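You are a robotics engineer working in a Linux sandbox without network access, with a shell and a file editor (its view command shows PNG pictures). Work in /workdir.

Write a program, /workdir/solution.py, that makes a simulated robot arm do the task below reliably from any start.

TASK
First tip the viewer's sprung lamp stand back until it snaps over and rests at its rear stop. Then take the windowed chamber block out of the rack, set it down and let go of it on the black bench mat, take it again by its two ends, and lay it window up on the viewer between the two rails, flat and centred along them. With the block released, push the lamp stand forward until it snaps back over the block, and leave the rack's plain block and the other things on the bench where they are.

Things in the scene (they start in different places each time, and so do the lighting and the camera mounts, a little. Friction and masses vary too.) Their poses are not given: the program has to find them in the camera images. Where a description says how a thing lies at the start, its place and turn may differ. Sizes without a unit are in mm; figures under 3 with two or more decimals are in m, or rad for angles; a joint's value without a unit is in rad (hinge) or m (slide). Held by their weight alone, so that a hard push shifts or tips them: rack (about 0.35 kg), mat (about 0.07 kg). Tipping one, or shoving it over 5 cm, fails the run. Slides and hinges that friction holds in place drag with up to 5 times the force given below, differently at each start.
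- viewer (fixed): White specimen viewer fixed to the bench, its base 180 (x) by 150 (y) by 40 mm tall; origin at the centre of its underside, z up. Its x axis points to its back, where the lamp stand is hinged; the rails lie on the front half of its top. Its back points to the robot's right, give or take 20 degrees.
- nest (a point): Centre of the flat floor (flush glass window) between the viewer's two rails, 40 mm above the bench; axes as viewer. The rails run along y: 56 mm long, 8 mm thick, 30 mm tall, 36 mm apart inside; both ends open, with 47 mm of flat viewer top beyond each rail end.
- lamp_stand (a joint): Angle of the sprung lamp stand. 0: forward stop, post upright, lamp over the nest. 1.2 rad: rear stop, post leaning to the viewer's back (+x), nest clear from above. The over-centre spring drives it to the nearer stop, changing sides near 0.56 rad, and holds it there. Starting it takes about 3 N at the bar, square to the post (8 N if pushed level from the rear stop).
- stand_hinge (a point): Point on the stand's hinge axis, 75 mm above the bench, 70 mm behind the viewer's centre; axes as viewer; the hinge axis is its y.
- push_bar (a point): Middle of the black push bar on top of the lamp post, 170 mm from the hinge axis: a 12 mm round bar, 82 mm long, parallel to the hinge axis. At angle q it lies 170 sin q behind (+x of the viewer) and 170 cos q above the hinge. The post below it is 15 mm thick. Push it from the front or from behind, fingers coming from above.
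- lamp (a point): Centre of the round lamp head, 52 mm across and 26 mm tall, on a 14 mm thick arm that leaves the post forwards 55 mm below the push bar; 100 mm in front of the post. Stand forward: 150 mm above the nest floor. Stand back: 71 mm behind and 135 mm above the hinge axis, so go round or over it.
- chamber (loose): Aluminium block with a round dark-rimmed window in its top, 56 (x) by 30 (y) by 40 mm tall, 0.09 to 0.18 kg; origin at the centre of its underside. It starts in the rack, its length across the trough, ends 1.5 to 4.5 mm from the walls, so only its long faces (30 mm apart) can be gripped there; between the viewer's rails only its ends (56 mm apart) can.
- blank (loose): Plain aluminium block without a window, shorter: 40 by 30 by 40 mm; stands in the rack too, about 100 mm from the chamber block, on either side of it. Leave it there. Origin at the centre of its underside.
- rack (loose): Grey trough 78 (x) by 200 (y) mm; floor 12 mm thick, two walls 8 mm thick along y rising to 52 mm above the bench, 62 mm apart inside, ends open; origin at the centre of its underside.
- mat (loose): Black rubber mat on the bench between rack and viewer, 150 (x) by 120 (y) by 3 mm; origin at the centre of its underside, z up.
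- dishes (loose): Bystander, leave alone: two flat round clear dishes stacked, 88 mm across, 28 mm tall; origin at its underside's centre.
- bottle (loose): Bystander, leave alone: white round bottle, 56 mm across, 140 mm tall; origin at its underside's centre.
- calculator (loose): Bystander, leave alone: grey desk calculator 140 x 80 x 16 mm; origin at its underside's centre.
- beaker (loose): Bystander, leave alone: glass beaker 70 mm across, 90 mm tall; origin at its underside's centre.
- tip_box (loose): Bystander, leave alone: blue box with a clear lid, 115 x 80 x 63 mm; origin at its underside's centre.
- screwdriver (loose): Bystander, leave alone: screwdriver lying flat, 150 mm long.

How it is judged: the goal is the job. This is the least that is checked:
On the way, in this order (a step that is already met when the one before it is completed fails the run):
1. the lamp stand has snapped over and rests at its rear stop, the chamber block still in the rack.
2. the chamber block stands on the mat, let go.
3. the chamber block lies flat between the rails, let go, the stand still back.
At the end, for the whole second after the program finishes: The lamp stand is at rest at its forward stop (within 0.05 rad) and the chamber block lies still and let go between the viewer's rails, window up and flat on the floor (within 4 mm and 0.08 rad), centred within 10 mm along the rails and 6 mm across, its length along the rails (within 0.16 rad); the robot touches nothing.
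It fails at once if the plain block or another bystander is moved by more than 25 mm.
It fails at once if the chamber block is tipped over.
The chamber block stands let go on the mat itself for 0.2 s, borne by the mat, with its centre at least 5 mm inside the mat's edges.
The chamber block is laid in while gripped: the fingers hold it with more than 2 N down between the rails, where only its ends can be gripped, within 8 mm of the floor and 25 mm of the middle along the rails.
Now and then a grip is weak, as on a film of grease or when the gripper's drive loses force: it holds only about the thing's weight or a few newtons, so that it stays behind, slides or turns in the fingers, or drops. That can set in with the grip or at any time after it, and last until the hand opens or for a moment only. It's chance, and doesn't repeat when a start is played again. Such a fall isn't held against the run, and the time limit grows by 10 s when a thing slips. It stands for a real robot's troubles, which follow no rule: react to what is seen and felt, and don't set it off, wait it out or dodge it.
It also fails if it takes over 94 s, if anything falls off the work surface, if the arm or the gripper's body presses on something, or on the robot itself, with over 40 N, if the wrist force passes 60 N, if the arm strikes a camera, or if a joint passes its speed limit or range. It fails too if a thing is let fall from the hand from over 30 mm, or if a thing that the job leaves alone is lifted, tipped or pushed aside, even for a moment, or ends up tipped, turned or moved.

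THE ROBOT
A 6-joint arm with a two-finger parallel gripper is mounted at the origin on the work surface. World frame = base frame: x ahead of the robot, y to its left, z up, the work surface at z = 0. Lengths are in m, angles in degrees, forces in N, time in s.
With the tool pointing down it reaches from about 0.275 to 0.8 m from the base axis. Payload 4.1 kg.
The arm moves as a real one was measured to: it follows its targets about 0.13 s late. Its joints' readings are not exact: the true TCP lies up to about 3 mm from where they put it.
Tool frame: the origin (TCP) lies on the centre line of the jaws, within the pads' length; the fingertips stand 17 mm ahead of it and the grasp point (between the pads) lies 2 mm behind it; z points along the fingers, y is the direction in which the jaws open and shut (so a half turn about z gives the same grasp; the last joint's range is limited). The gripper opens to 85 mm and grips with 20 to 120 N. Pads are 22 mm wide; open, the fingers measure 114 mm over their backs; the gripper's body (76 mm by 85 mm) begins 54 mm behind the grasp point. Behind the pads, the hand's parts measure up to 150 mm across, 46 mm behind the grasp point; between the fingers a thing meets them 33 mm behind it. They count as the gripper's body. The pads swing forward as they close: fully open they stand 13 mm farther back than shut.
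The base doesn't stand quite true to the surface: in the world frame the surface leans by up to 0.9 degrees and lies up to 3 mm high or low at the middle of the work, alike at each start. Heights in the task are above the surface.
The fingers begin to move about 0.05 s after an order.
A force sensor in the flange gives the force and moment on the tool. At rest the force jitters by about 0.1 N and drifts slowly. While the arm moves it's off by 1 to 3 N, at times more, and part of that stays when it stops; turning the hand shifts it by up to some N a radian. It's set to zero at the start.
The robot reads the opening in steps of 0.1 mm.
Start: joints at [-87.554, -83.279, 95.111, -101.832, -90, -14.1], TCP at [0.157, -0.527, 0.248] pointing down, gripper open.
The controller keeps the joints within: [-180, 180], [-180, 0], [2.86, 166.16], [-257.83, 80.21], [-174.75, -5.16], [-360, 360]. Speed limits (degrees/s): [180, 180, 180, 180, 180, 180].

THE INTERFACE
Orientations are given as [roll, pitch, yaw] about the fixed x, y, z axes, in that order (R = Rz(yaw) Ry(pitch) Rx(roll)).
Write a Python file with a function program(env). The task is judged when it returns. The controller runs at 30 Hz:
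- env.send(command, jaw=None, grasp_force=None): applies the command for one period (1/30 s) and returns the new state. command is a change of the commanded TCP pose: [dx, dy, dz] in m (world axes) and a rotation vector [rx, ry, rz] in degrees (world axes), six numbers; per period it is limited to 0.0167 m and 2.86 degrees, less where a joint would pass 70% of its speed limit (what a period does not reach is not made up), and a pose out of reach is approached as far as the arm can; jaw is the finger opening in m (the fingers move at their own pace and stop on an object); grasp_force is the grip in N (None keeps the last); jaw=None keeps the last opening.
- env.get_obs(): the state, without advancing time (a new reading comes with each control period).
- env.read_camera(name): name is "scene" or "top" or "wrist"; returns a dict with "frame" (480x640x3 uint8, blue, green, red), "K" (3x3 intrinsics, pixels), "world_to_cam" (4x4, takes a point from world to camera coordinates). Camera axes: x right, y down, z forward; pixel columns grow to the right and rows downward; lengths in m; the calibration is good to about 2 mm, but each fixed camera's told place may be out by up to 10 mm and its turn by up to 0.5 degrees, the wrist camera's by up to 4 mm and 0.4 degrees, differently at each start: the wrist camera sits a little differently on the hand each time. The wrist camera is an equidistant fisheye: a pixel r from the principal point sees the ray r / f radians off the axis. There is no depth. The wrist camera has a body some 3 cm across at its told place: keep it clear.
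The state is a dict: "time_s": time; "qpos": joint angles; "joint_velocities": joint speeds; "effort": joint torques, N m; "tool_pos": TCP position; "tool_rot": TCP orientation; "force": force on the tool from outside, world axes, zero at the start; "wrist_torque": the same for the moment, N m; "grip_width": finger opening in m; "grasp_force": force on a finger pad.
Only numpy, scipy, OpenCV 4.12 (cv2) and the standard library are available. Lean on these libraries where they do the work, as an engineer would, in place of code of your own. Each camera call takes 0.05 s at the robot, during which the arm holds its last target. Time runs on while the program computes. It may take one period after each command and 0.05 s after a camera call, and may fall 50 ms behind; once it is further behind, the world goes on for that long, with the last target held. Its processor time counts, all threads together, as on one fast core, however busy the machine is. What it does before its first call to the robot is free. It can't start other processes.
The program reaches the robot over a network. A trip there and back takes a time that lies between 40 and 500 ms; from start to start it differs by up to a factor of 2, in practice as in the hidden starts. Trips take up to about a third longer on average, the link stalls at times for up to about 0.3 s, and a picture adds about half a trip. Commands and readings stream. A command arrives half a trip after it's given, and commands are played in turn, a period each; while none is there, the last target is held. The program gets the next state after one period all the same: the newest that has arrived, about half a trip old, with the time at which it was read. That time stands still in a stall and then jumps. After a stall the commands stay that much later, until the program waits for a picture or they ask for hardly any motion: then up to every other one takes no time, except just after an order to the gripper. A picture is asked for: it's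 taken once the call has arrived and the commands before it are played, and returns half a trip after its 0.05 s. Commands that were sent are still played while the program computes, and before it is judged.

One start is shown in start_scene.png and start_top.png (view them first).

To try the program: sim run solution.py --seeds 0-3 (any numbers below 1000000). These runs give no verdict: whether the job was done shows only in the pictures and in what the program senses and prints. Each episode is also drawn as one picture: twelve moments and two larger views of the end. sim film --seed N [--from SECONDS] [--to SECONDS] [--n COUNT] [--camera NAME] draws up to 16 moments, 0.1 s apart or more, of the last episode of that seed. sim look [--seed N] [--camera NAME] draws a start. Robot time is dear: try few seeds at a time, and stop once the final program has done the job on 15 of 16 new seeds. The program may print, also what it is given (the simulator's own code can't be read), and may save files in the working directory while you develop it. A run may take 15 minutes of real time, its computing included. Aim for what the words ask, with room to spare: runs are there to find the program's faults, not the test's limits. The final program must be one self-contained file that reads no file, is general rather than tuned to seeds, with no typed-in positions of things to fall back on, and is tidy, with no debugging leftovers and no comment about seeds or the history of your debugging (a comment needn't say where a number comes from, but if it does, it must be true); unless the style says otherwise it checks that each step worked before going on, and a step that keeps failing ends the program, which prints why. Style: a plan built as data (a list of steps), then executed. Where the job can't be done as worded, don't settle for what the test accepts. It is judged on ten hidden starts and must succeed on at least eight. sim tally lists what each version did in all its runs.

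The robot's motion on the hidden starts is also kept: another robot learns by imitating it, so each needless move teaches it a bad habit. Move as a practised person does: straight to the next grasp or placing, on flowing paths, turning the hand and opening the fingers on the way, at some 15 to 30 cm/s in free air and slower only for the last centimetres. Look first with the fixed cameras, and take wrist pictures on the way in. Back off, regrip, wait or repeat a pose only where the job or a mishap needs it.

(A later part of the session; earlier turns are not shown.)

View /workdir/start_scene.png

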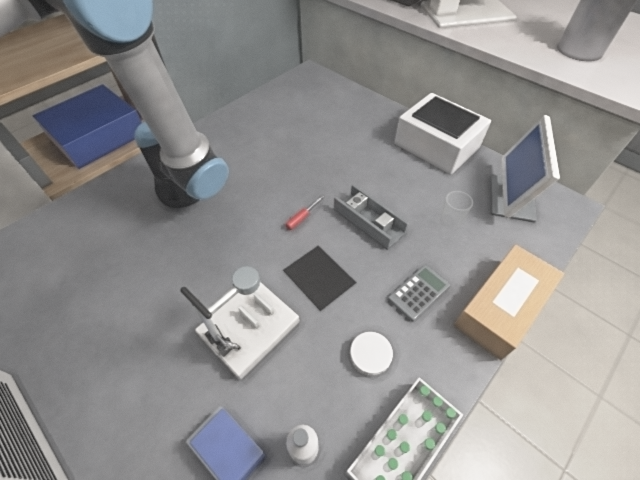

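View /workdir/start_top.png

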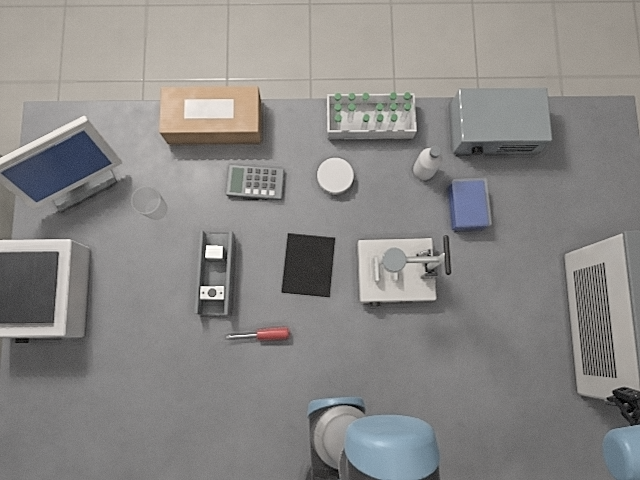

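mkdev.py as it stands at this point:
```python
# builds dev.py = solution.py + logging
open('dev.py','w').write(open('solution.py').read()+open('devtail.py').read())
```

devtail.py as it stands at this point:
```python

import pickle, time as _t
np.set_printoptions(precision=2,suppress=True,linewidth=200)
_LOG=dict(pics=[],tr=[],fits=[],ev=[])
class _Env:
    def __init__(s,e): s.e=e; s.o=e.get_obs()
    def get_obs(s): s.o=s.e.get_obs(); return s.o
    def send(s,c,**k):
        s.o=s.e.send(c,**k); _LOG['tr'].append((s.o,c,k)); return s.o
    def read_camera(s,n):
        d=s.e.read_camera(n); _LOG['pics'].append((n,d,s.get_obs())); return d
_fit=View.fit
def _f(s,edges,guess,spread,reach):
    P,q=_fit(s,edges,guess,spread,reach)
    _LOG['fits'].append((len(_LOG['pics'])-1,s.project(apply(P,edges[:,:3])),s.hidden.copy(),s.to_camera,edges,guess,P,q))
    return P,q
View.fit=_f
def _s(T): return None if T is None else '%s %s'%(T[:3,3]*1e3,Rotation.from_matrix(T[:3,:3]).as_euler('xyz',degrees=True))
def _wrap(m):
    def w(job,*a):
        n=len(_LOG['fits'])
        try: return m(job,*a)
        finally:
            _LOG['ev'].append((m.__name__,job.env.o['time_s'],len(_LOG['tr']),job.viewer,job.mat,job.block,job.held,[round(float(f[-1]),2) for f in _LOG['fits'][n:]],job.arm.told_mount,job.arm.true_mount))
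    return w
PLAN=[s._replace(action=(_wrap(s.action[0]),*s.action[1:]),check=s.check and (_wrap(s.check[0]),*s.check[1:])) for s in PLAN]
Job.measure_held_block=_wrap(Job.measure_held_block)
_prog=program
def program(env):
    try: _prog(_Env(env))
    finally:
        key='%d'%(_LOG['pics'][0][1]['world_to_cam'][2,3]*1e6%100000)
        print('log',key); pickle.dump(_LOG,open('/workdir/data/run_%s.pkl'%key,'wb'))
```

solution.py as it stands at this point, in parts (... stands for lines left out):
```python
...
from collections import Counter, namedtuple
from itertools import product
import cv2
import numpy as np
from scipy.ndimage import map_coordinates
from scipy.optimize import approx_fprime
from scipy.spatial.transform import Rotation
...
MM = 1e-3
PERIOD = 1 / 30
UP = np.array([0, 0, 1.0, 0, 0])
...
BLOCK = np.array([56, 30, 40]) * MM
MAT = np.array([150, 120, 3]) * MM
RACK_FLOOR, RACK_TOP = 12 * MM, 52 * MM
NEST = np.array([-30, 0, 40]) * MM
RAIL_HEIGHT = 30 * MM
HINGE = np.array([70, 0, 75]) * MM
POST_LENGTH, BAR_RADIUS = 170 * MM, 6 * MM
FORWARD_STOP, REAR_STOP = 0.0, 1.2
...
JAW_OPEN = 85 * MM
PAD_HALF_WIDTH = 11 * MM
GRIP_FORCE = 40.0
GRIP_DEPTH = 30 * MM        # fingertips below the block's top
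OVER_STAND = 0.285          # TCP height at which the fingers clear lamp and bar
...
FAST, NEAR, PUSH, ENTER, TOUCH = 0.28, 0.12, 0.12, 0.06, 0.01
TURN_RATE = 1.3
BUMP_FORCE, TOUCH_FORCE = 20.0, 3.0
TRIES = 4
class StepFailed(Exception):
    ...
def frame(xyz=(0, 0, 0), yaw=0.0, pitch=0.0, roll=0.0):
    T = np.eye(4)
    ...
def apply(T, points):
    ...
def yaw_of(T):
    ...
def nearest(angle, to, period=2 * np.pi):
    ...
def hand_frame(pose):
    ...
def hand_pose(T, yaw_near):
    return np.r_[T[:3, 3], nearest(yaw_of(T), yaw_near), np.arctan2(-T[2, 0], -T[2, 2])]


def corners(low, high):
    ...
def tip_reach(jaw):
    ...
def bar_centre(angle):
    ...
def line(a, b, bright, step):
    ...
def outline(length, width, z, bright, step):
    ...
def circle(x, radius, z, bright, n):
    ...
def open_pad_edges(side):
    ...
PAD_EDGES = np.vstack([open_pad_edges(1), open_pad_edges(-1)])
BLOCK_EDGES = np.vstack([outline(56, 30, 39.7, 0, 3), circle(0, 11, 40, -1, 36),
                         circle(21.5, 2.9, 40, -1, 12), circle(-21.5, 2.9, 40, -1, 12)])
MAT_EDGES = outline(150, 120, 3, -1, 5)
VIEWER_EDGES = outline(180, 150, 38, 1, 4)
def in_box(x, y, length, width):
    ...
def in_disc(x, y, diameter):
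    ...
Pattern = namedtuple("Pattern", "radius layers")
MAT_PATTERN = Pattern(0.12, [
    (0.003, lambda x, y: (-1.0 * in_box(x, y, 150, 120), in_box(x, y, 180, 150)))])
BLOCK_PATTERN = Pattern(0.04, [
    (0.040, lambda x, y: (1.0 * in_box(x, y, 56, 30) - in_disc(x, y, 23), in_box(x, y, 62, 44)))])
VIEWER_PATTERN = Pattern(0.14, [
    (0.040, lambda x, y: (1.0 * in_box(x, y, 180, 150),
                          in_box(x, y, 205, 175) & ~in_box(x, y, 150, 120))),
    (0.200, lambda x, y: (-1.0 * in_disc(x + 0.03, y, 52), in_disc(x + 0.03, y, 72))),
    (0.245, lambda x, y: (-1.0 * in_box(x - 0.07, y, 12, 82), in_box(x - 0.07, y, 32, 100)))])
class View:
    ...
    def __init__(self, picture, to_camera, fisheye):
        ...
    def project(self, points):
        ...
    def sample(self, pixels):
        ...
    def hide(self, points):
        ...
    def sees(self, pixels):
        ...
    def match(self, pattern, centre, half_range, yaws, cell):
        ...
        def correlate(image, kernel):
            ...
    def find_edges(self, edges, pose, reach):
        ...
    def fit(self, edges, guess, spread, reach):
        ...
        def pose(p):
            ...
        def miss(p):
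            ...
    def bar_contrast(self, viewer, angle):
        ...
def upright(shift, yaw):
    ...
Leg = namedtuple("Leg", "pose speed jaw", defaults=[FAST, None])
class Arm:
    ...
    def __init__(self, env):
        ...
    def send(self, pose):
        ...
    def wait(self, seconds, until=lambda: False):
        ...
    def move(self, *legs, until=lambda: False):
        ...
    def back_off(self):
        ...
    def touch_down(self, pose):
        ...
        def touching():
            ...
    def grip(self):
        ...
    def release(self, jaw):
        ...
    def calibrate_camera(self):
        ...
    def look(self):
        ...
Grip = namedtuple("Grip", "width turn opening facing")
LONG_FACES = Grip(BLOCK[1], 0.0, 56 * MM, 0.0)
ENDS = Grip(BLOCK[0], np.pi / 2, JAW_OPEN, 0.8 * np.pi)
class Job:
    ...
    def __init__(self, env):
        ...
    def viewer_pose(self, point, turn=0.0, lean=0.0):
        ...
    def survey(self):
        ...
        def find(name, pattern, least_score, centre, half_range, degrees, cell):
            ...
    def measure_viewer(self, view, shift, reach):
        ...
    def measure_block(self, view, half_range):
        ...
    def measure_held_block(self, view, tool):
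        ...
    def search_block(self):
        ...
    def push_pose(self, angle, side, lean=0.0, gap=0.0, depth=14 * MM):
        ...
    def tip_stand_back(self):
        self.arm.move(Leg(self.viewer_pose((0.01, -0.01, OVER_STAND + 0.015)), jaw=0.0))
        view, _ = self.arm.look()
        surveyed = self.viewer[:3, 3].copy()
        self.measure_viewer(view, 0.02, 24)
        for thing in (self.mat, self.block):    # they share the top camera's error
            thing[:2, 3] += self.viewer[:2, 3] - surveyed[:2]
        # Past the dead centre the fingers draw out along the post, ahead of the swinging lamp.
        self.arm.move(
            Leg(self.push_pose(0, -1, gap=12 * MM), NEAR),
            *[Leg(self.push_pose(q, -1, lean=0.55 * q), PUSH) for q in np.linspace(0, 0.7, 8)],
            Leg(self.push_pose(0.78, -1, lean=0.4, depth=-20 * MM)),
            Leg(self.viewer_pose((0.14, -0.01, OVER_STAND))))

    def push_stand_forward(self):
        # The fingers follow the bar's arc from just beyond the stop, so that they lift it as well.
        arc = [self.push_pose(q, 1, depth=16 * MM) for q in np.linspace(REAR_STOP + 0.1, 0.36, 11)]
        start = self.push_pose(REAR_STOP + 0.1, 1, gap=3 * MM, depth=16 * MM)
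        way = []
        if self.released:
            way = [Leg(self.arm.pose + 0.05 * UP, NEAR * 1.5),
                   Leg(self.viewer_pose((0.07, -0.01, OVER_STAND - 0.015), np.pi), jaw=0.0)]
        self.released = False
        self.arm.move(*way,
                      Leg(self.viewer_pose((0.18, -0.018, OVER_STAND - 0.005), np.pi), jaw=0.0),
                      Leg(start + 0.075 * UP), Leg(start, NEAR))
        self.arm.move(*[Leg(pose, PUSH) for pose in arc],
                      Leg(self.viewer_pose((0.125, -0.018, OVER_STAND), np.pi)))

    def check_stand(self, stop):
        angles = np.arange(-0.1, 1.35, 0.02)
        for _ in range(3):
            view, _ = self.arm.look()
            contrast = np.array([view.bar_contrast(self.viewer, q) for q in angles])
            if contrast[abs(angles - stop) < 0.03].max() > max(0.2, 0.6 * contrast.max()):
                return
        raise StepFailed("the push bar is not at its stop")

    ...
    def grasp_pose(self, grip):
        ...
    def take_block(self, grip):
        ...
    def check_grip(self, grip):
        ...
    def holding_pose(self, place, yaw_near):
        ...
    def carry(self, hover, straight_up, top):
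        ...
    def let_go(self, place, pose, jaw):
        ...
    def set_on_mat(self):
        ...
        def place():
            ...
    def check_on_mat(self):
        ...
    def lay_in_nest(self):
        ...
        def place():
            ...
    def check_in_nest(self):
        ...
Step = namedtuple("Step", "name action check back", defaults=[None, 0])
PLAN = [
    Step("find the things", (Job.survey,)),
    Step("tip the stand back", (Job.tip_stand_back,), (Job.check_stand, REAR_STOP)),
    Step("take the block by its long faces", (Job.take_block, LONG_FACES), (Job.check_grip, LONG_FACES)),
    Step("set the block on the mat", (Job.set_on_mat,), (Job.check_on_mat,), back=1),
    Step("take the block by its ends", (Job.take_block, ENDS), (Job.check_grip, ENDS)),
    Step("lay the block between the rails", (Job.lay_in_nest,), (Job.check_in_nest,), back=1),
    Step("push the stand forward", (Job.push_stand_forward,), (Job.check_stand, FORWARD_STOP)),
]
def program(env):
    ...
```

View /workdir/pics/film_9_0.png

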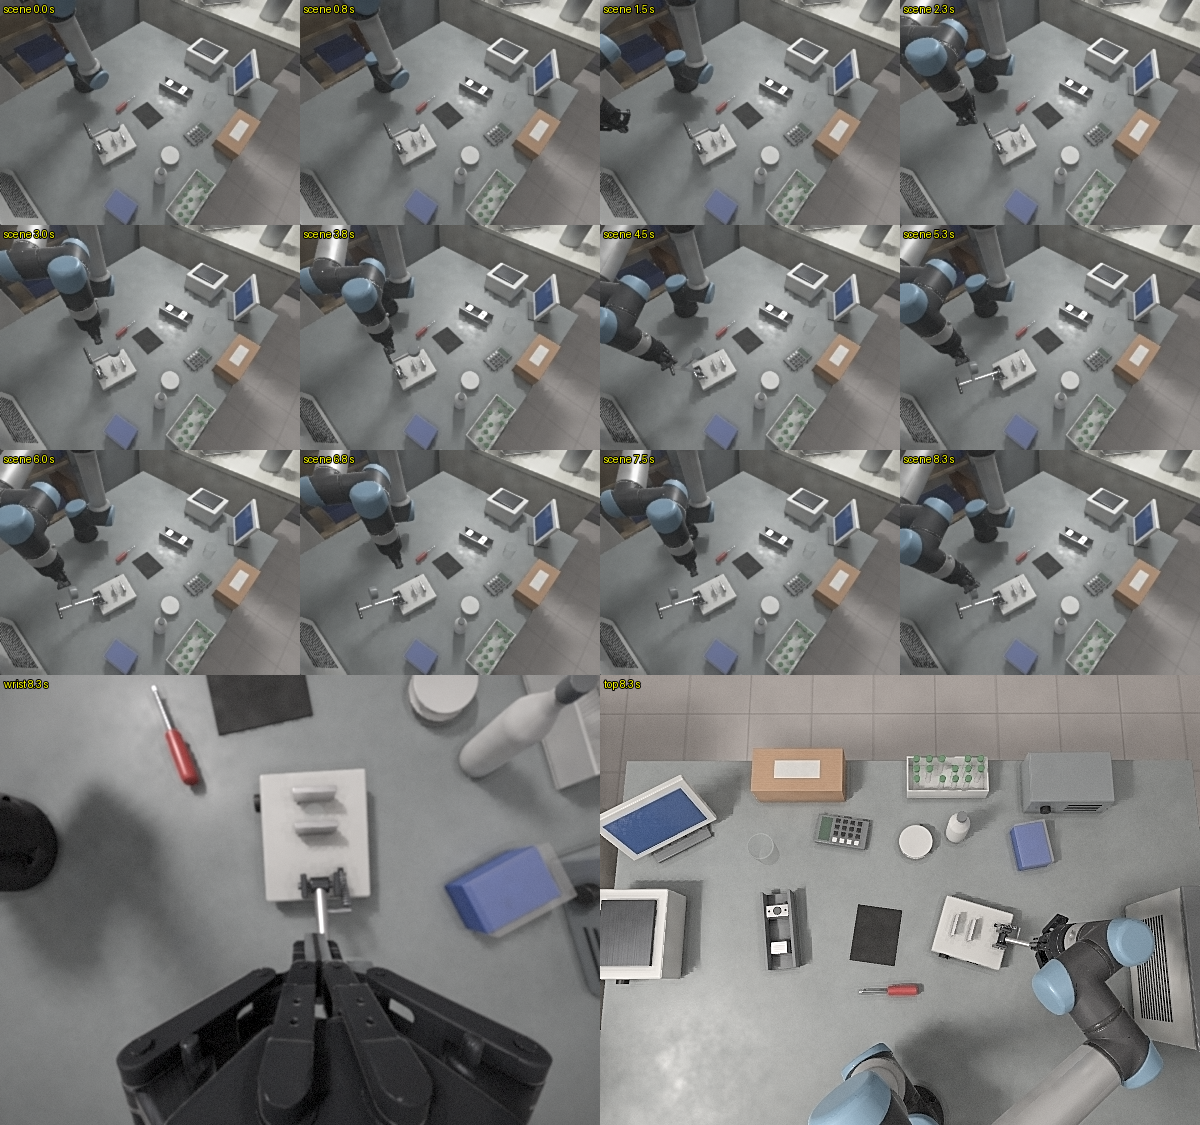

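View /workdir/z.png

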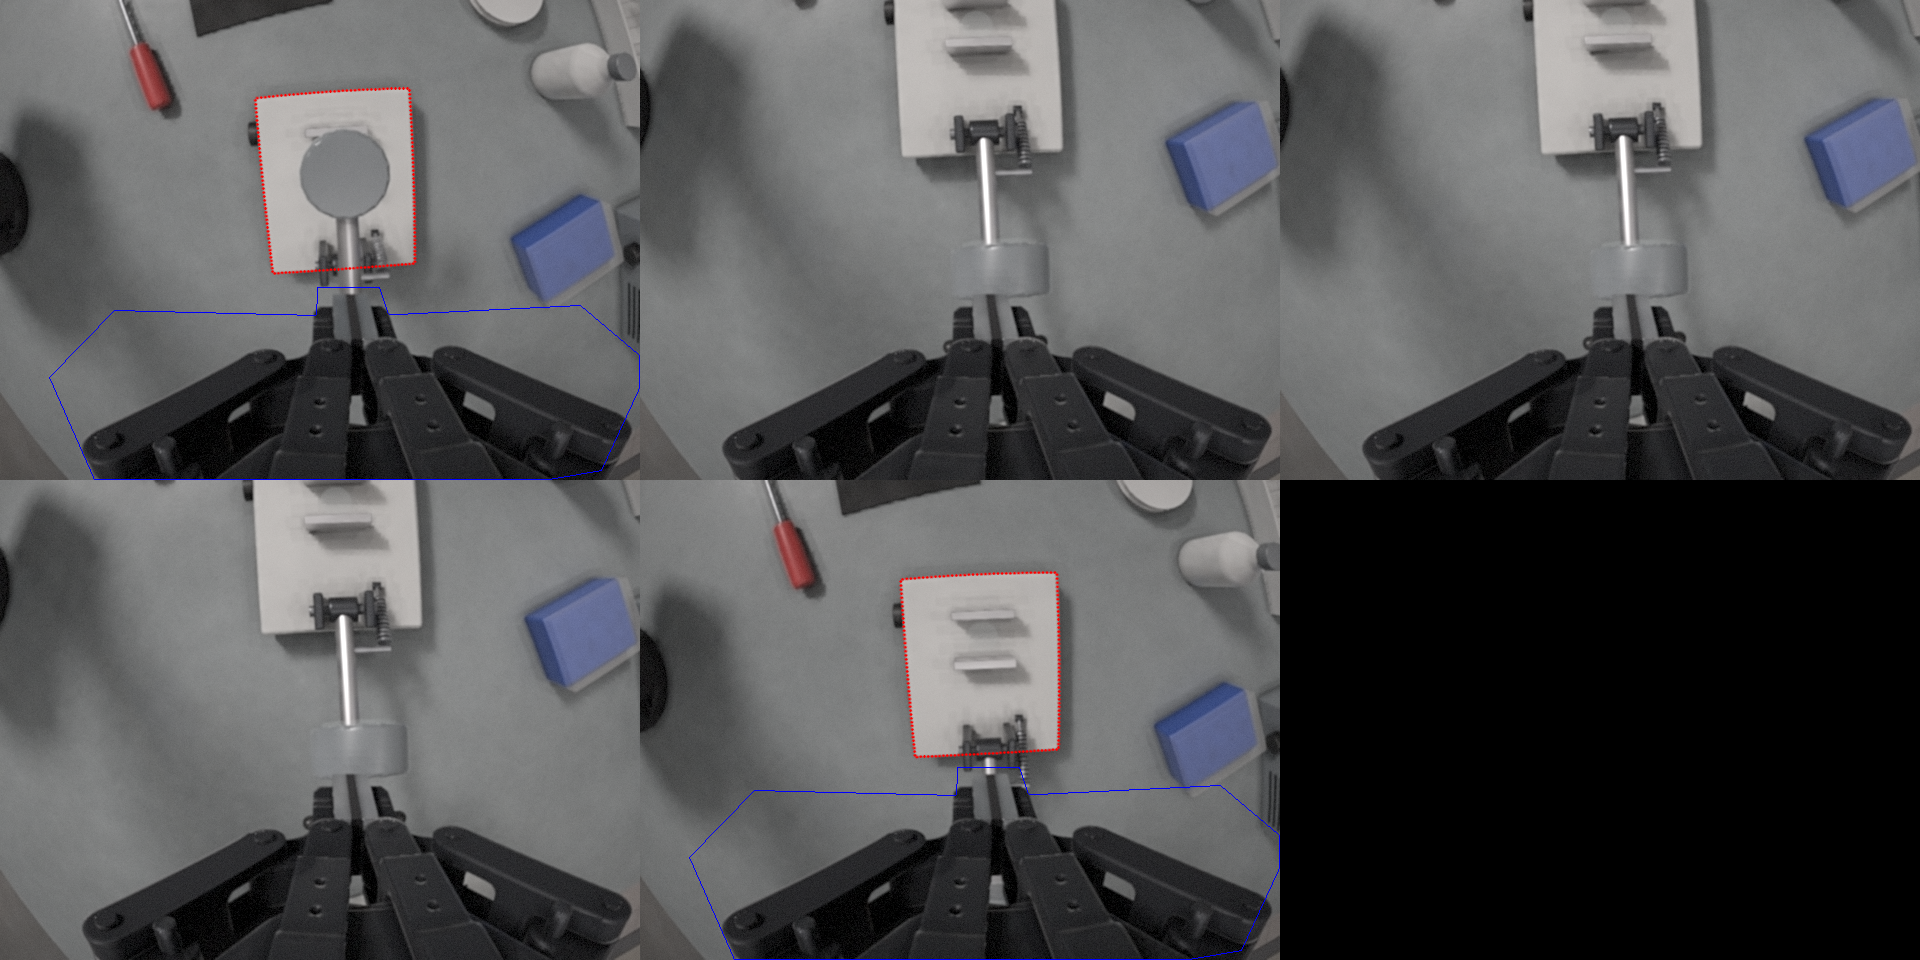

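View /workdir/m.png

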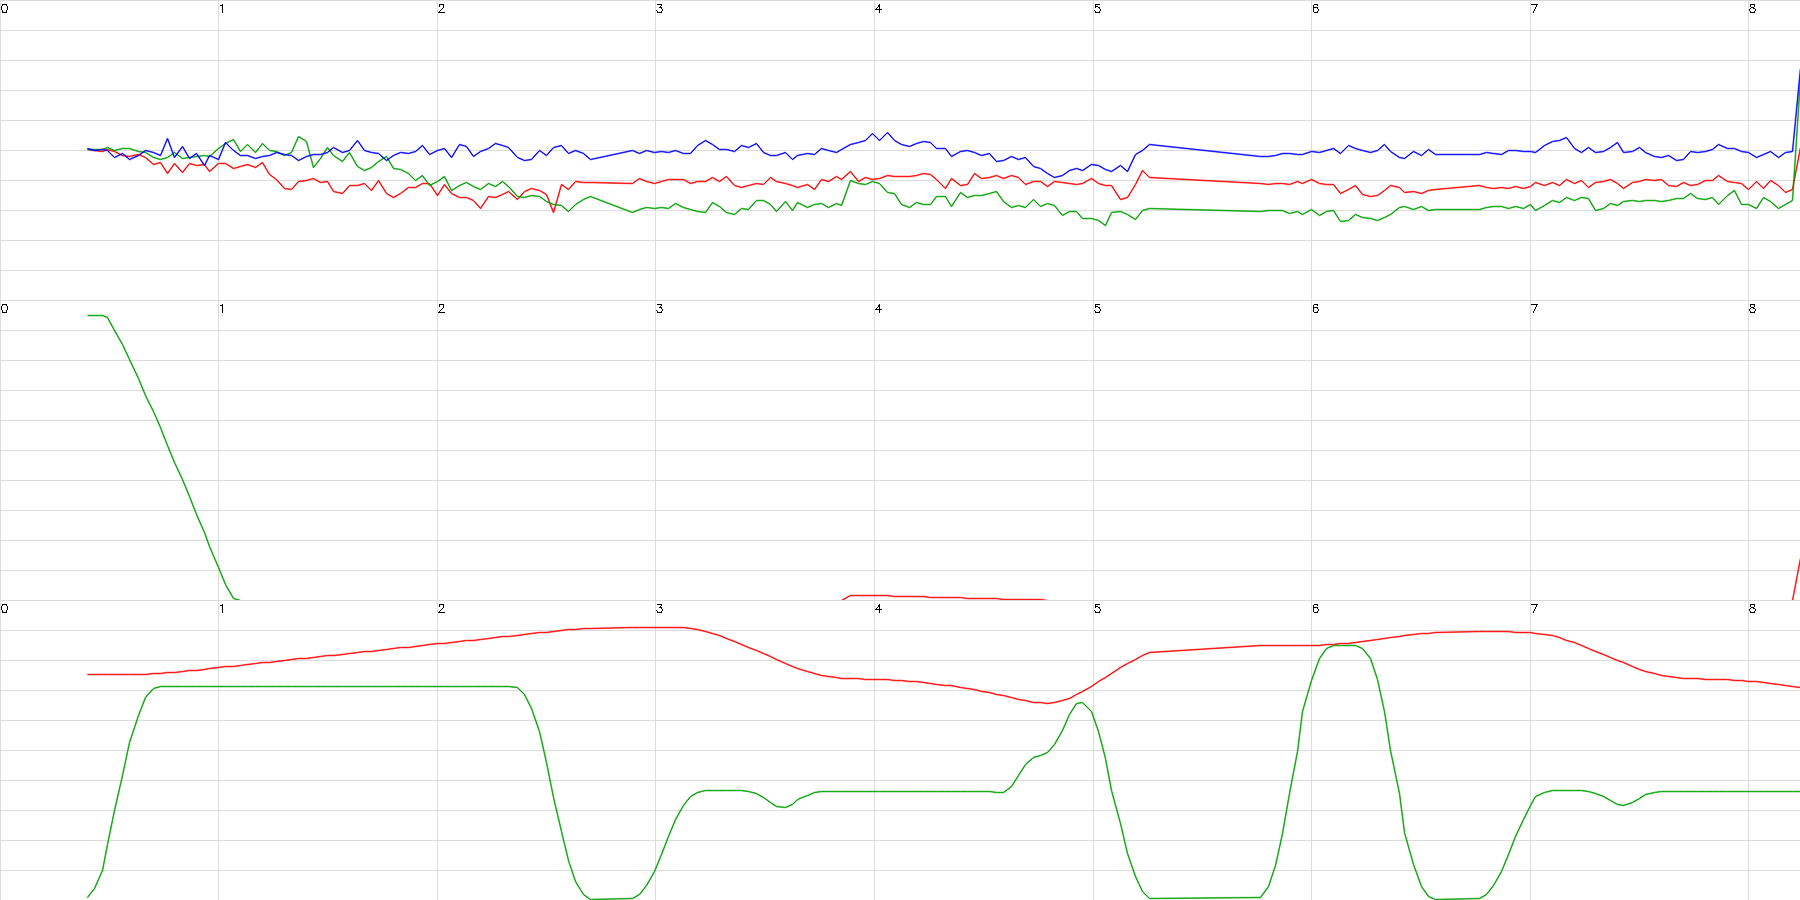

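```bash
cd /workdir; python3 - <<'E'
s=open('solution.py').read()
s=s.replace("""    return np.r_[T[:3, 3], nearest(yaw_of(T), yaw_near), np.arctan2(-T[2, 0], -T[2, 2])]""",
"""    yaw = nearest(yaw_of(T @ frame(roll=np.pi)), yaw_near)
    return np.r_[T[:3, 3], yaw, np.arctan2(-T[2, 0], -T[2, 2])]""")
a=s.index("        # Past the dead centre"); b=s.index("    def push_stand_forward")
s=s[:a]+'''        push = []
        if self.bar_at(view, FORWARD_STOP):
            # Past the dead centre the fingers draw out along the post, ahead of the swinging lamp.
            push = [Leg(self.push_pose(0, -1, gap=12 * MM), NEAR),
                    *[Leg(self.push_pose(q, -1, lean=0.55 * q), PUSH) for q in np.linspace(0, 0.7, 8)],
                    Leg(self.push_pose(0.78, -1, lean=0.4, depth=-20 * MM))]
        self.arm.move(*push, Leg(self.viewer_pose((0.14, -0.01, OVER_STAND))))

'''+s[b:]
a=s.index("    def check_stand"); b=s.index("    # Block\n")
s=s[:a]+'''    def bar_at(self, view, stop):
        return max(view.bar_contrast(self.viewer, stop + error) for error in (-0.02, 0, 0.02)) > 0.2

    def check_stand(self, stop):
        if not any(self.bar_at(self.arm.look()[0], stop) for _ in range(3)):
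            raise StepFailed("the push bar is not at its stop")

'''+s[b:]
open('solution.py','w').write(s)
s=open('devtail.py').read()
s=s.replace("_prog=program","""_ba=Job.bar_at
def _b(j,v,stop):
    _LOG['ev'].append(('bar',j.env.o['time_s'],0,j.viewer,j.mat,j.block,j.held,[round(float(v.bar_contrast(j.viewer,stop+e)),2) for e in (-.1,-.05,-.02,0,.02,.05,.1)])); return _ba(j,v,stop)
Job.bar_at=_b
_prog=program""")
open('devtail.py','w').write(s)
E
python3 mkdev.py; sim run dev.py --seeds 0 | tee out.txt; python3 show.py $(awk '/log /{print $2}' out.txt)
```

View /workdir/z.png

View /workdir/m.png

```text
seed 0: stopped at 18.73 s: the force at the wrist passed 60 N (18.73 s, 0.32 s of it while the program computed)
  peaks (forces smoothed over 0.04 s; joint_speed as a share of its limit): {'wrist_N': 60.05, 'joint_speed': 0.41}
  printed:
    log 6533
seed 0 drawn, picture: /workdir/pics/film_10_0.png
1 run
survey             0.5 [1.0] V[ 460. -161.    0.][   0.    0. -106.] M[457.6  99.7   0. ][ 0.  0. -6.] B[517.6 352.2  12. ][ 0.  0. 96.] H-
bar                2.6 [-0.02, -1.66, -2.13, 0.47, 0.51, -0.53, -2.51] V[ 457.6 -156.3   -4.7][   0.     0.1 -106.3]
tip_stand_back     5.0 [0.86]
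bar                5.2 [-1.93, 0.52, 0.41, 0.4, 0.43, 0.42, 0.62]
check_stand        5.2 []
take_block         9.4 [0.86] B[508.9 347.7  10.9][-0. -0. 96.]
check_grip         9.4 [] B- H[-0.  0. 26.][180.   0. 180.]
measure_held_block 11.2 [0.86] H[ 0.1  0.5 23.9][180.    0.1 180. ]
set_on_mat         13.7 [0.86, 0.96] M[453.2  95.1   0.5][ 0.   0.  -7.6] B[453.2  95.1   3.5][  0.    0.  -50.1] H-
check_on_mat       13.9 [0.94] B[452.2  95.3  -0. ][  0.    0.  -49.5]
take_block         15.9 []
check_grip         15.9 [] B- H[ 0.   0.  22.4][-180.   -0.   90.]
measure_held_block 17.6 [0.58, 0.56, 0.33, 0.37, 0.3, 0.75, 0.75, 0.33, 0.46, 0.22, 0.16, 0.75, 0.29, 0.59, 0.26, 0.16, 0.6, 0.3, 0.53, 0.57, 0.33, 0.59, 0.31, 0.58, 0.31] H[-2.9  0.7 24.4][-180.     0.    90.1]
lay_in_nest        18.7 [0.58, 0.56, 0.33, 0.37, 0.3, 0.75, 0.75, 0.33, 0.46, 0.22, 0.16, 0.75, 0.29, 0.59, 0.26, 0.16, 0.6, 0.3, 0.53, 0.57, 0.33, 0.59, 0.31, 0.58, 0.31, 0.93] V[ 457.1 -154.3   -3.6][   0.     0.1 -106.2]
```

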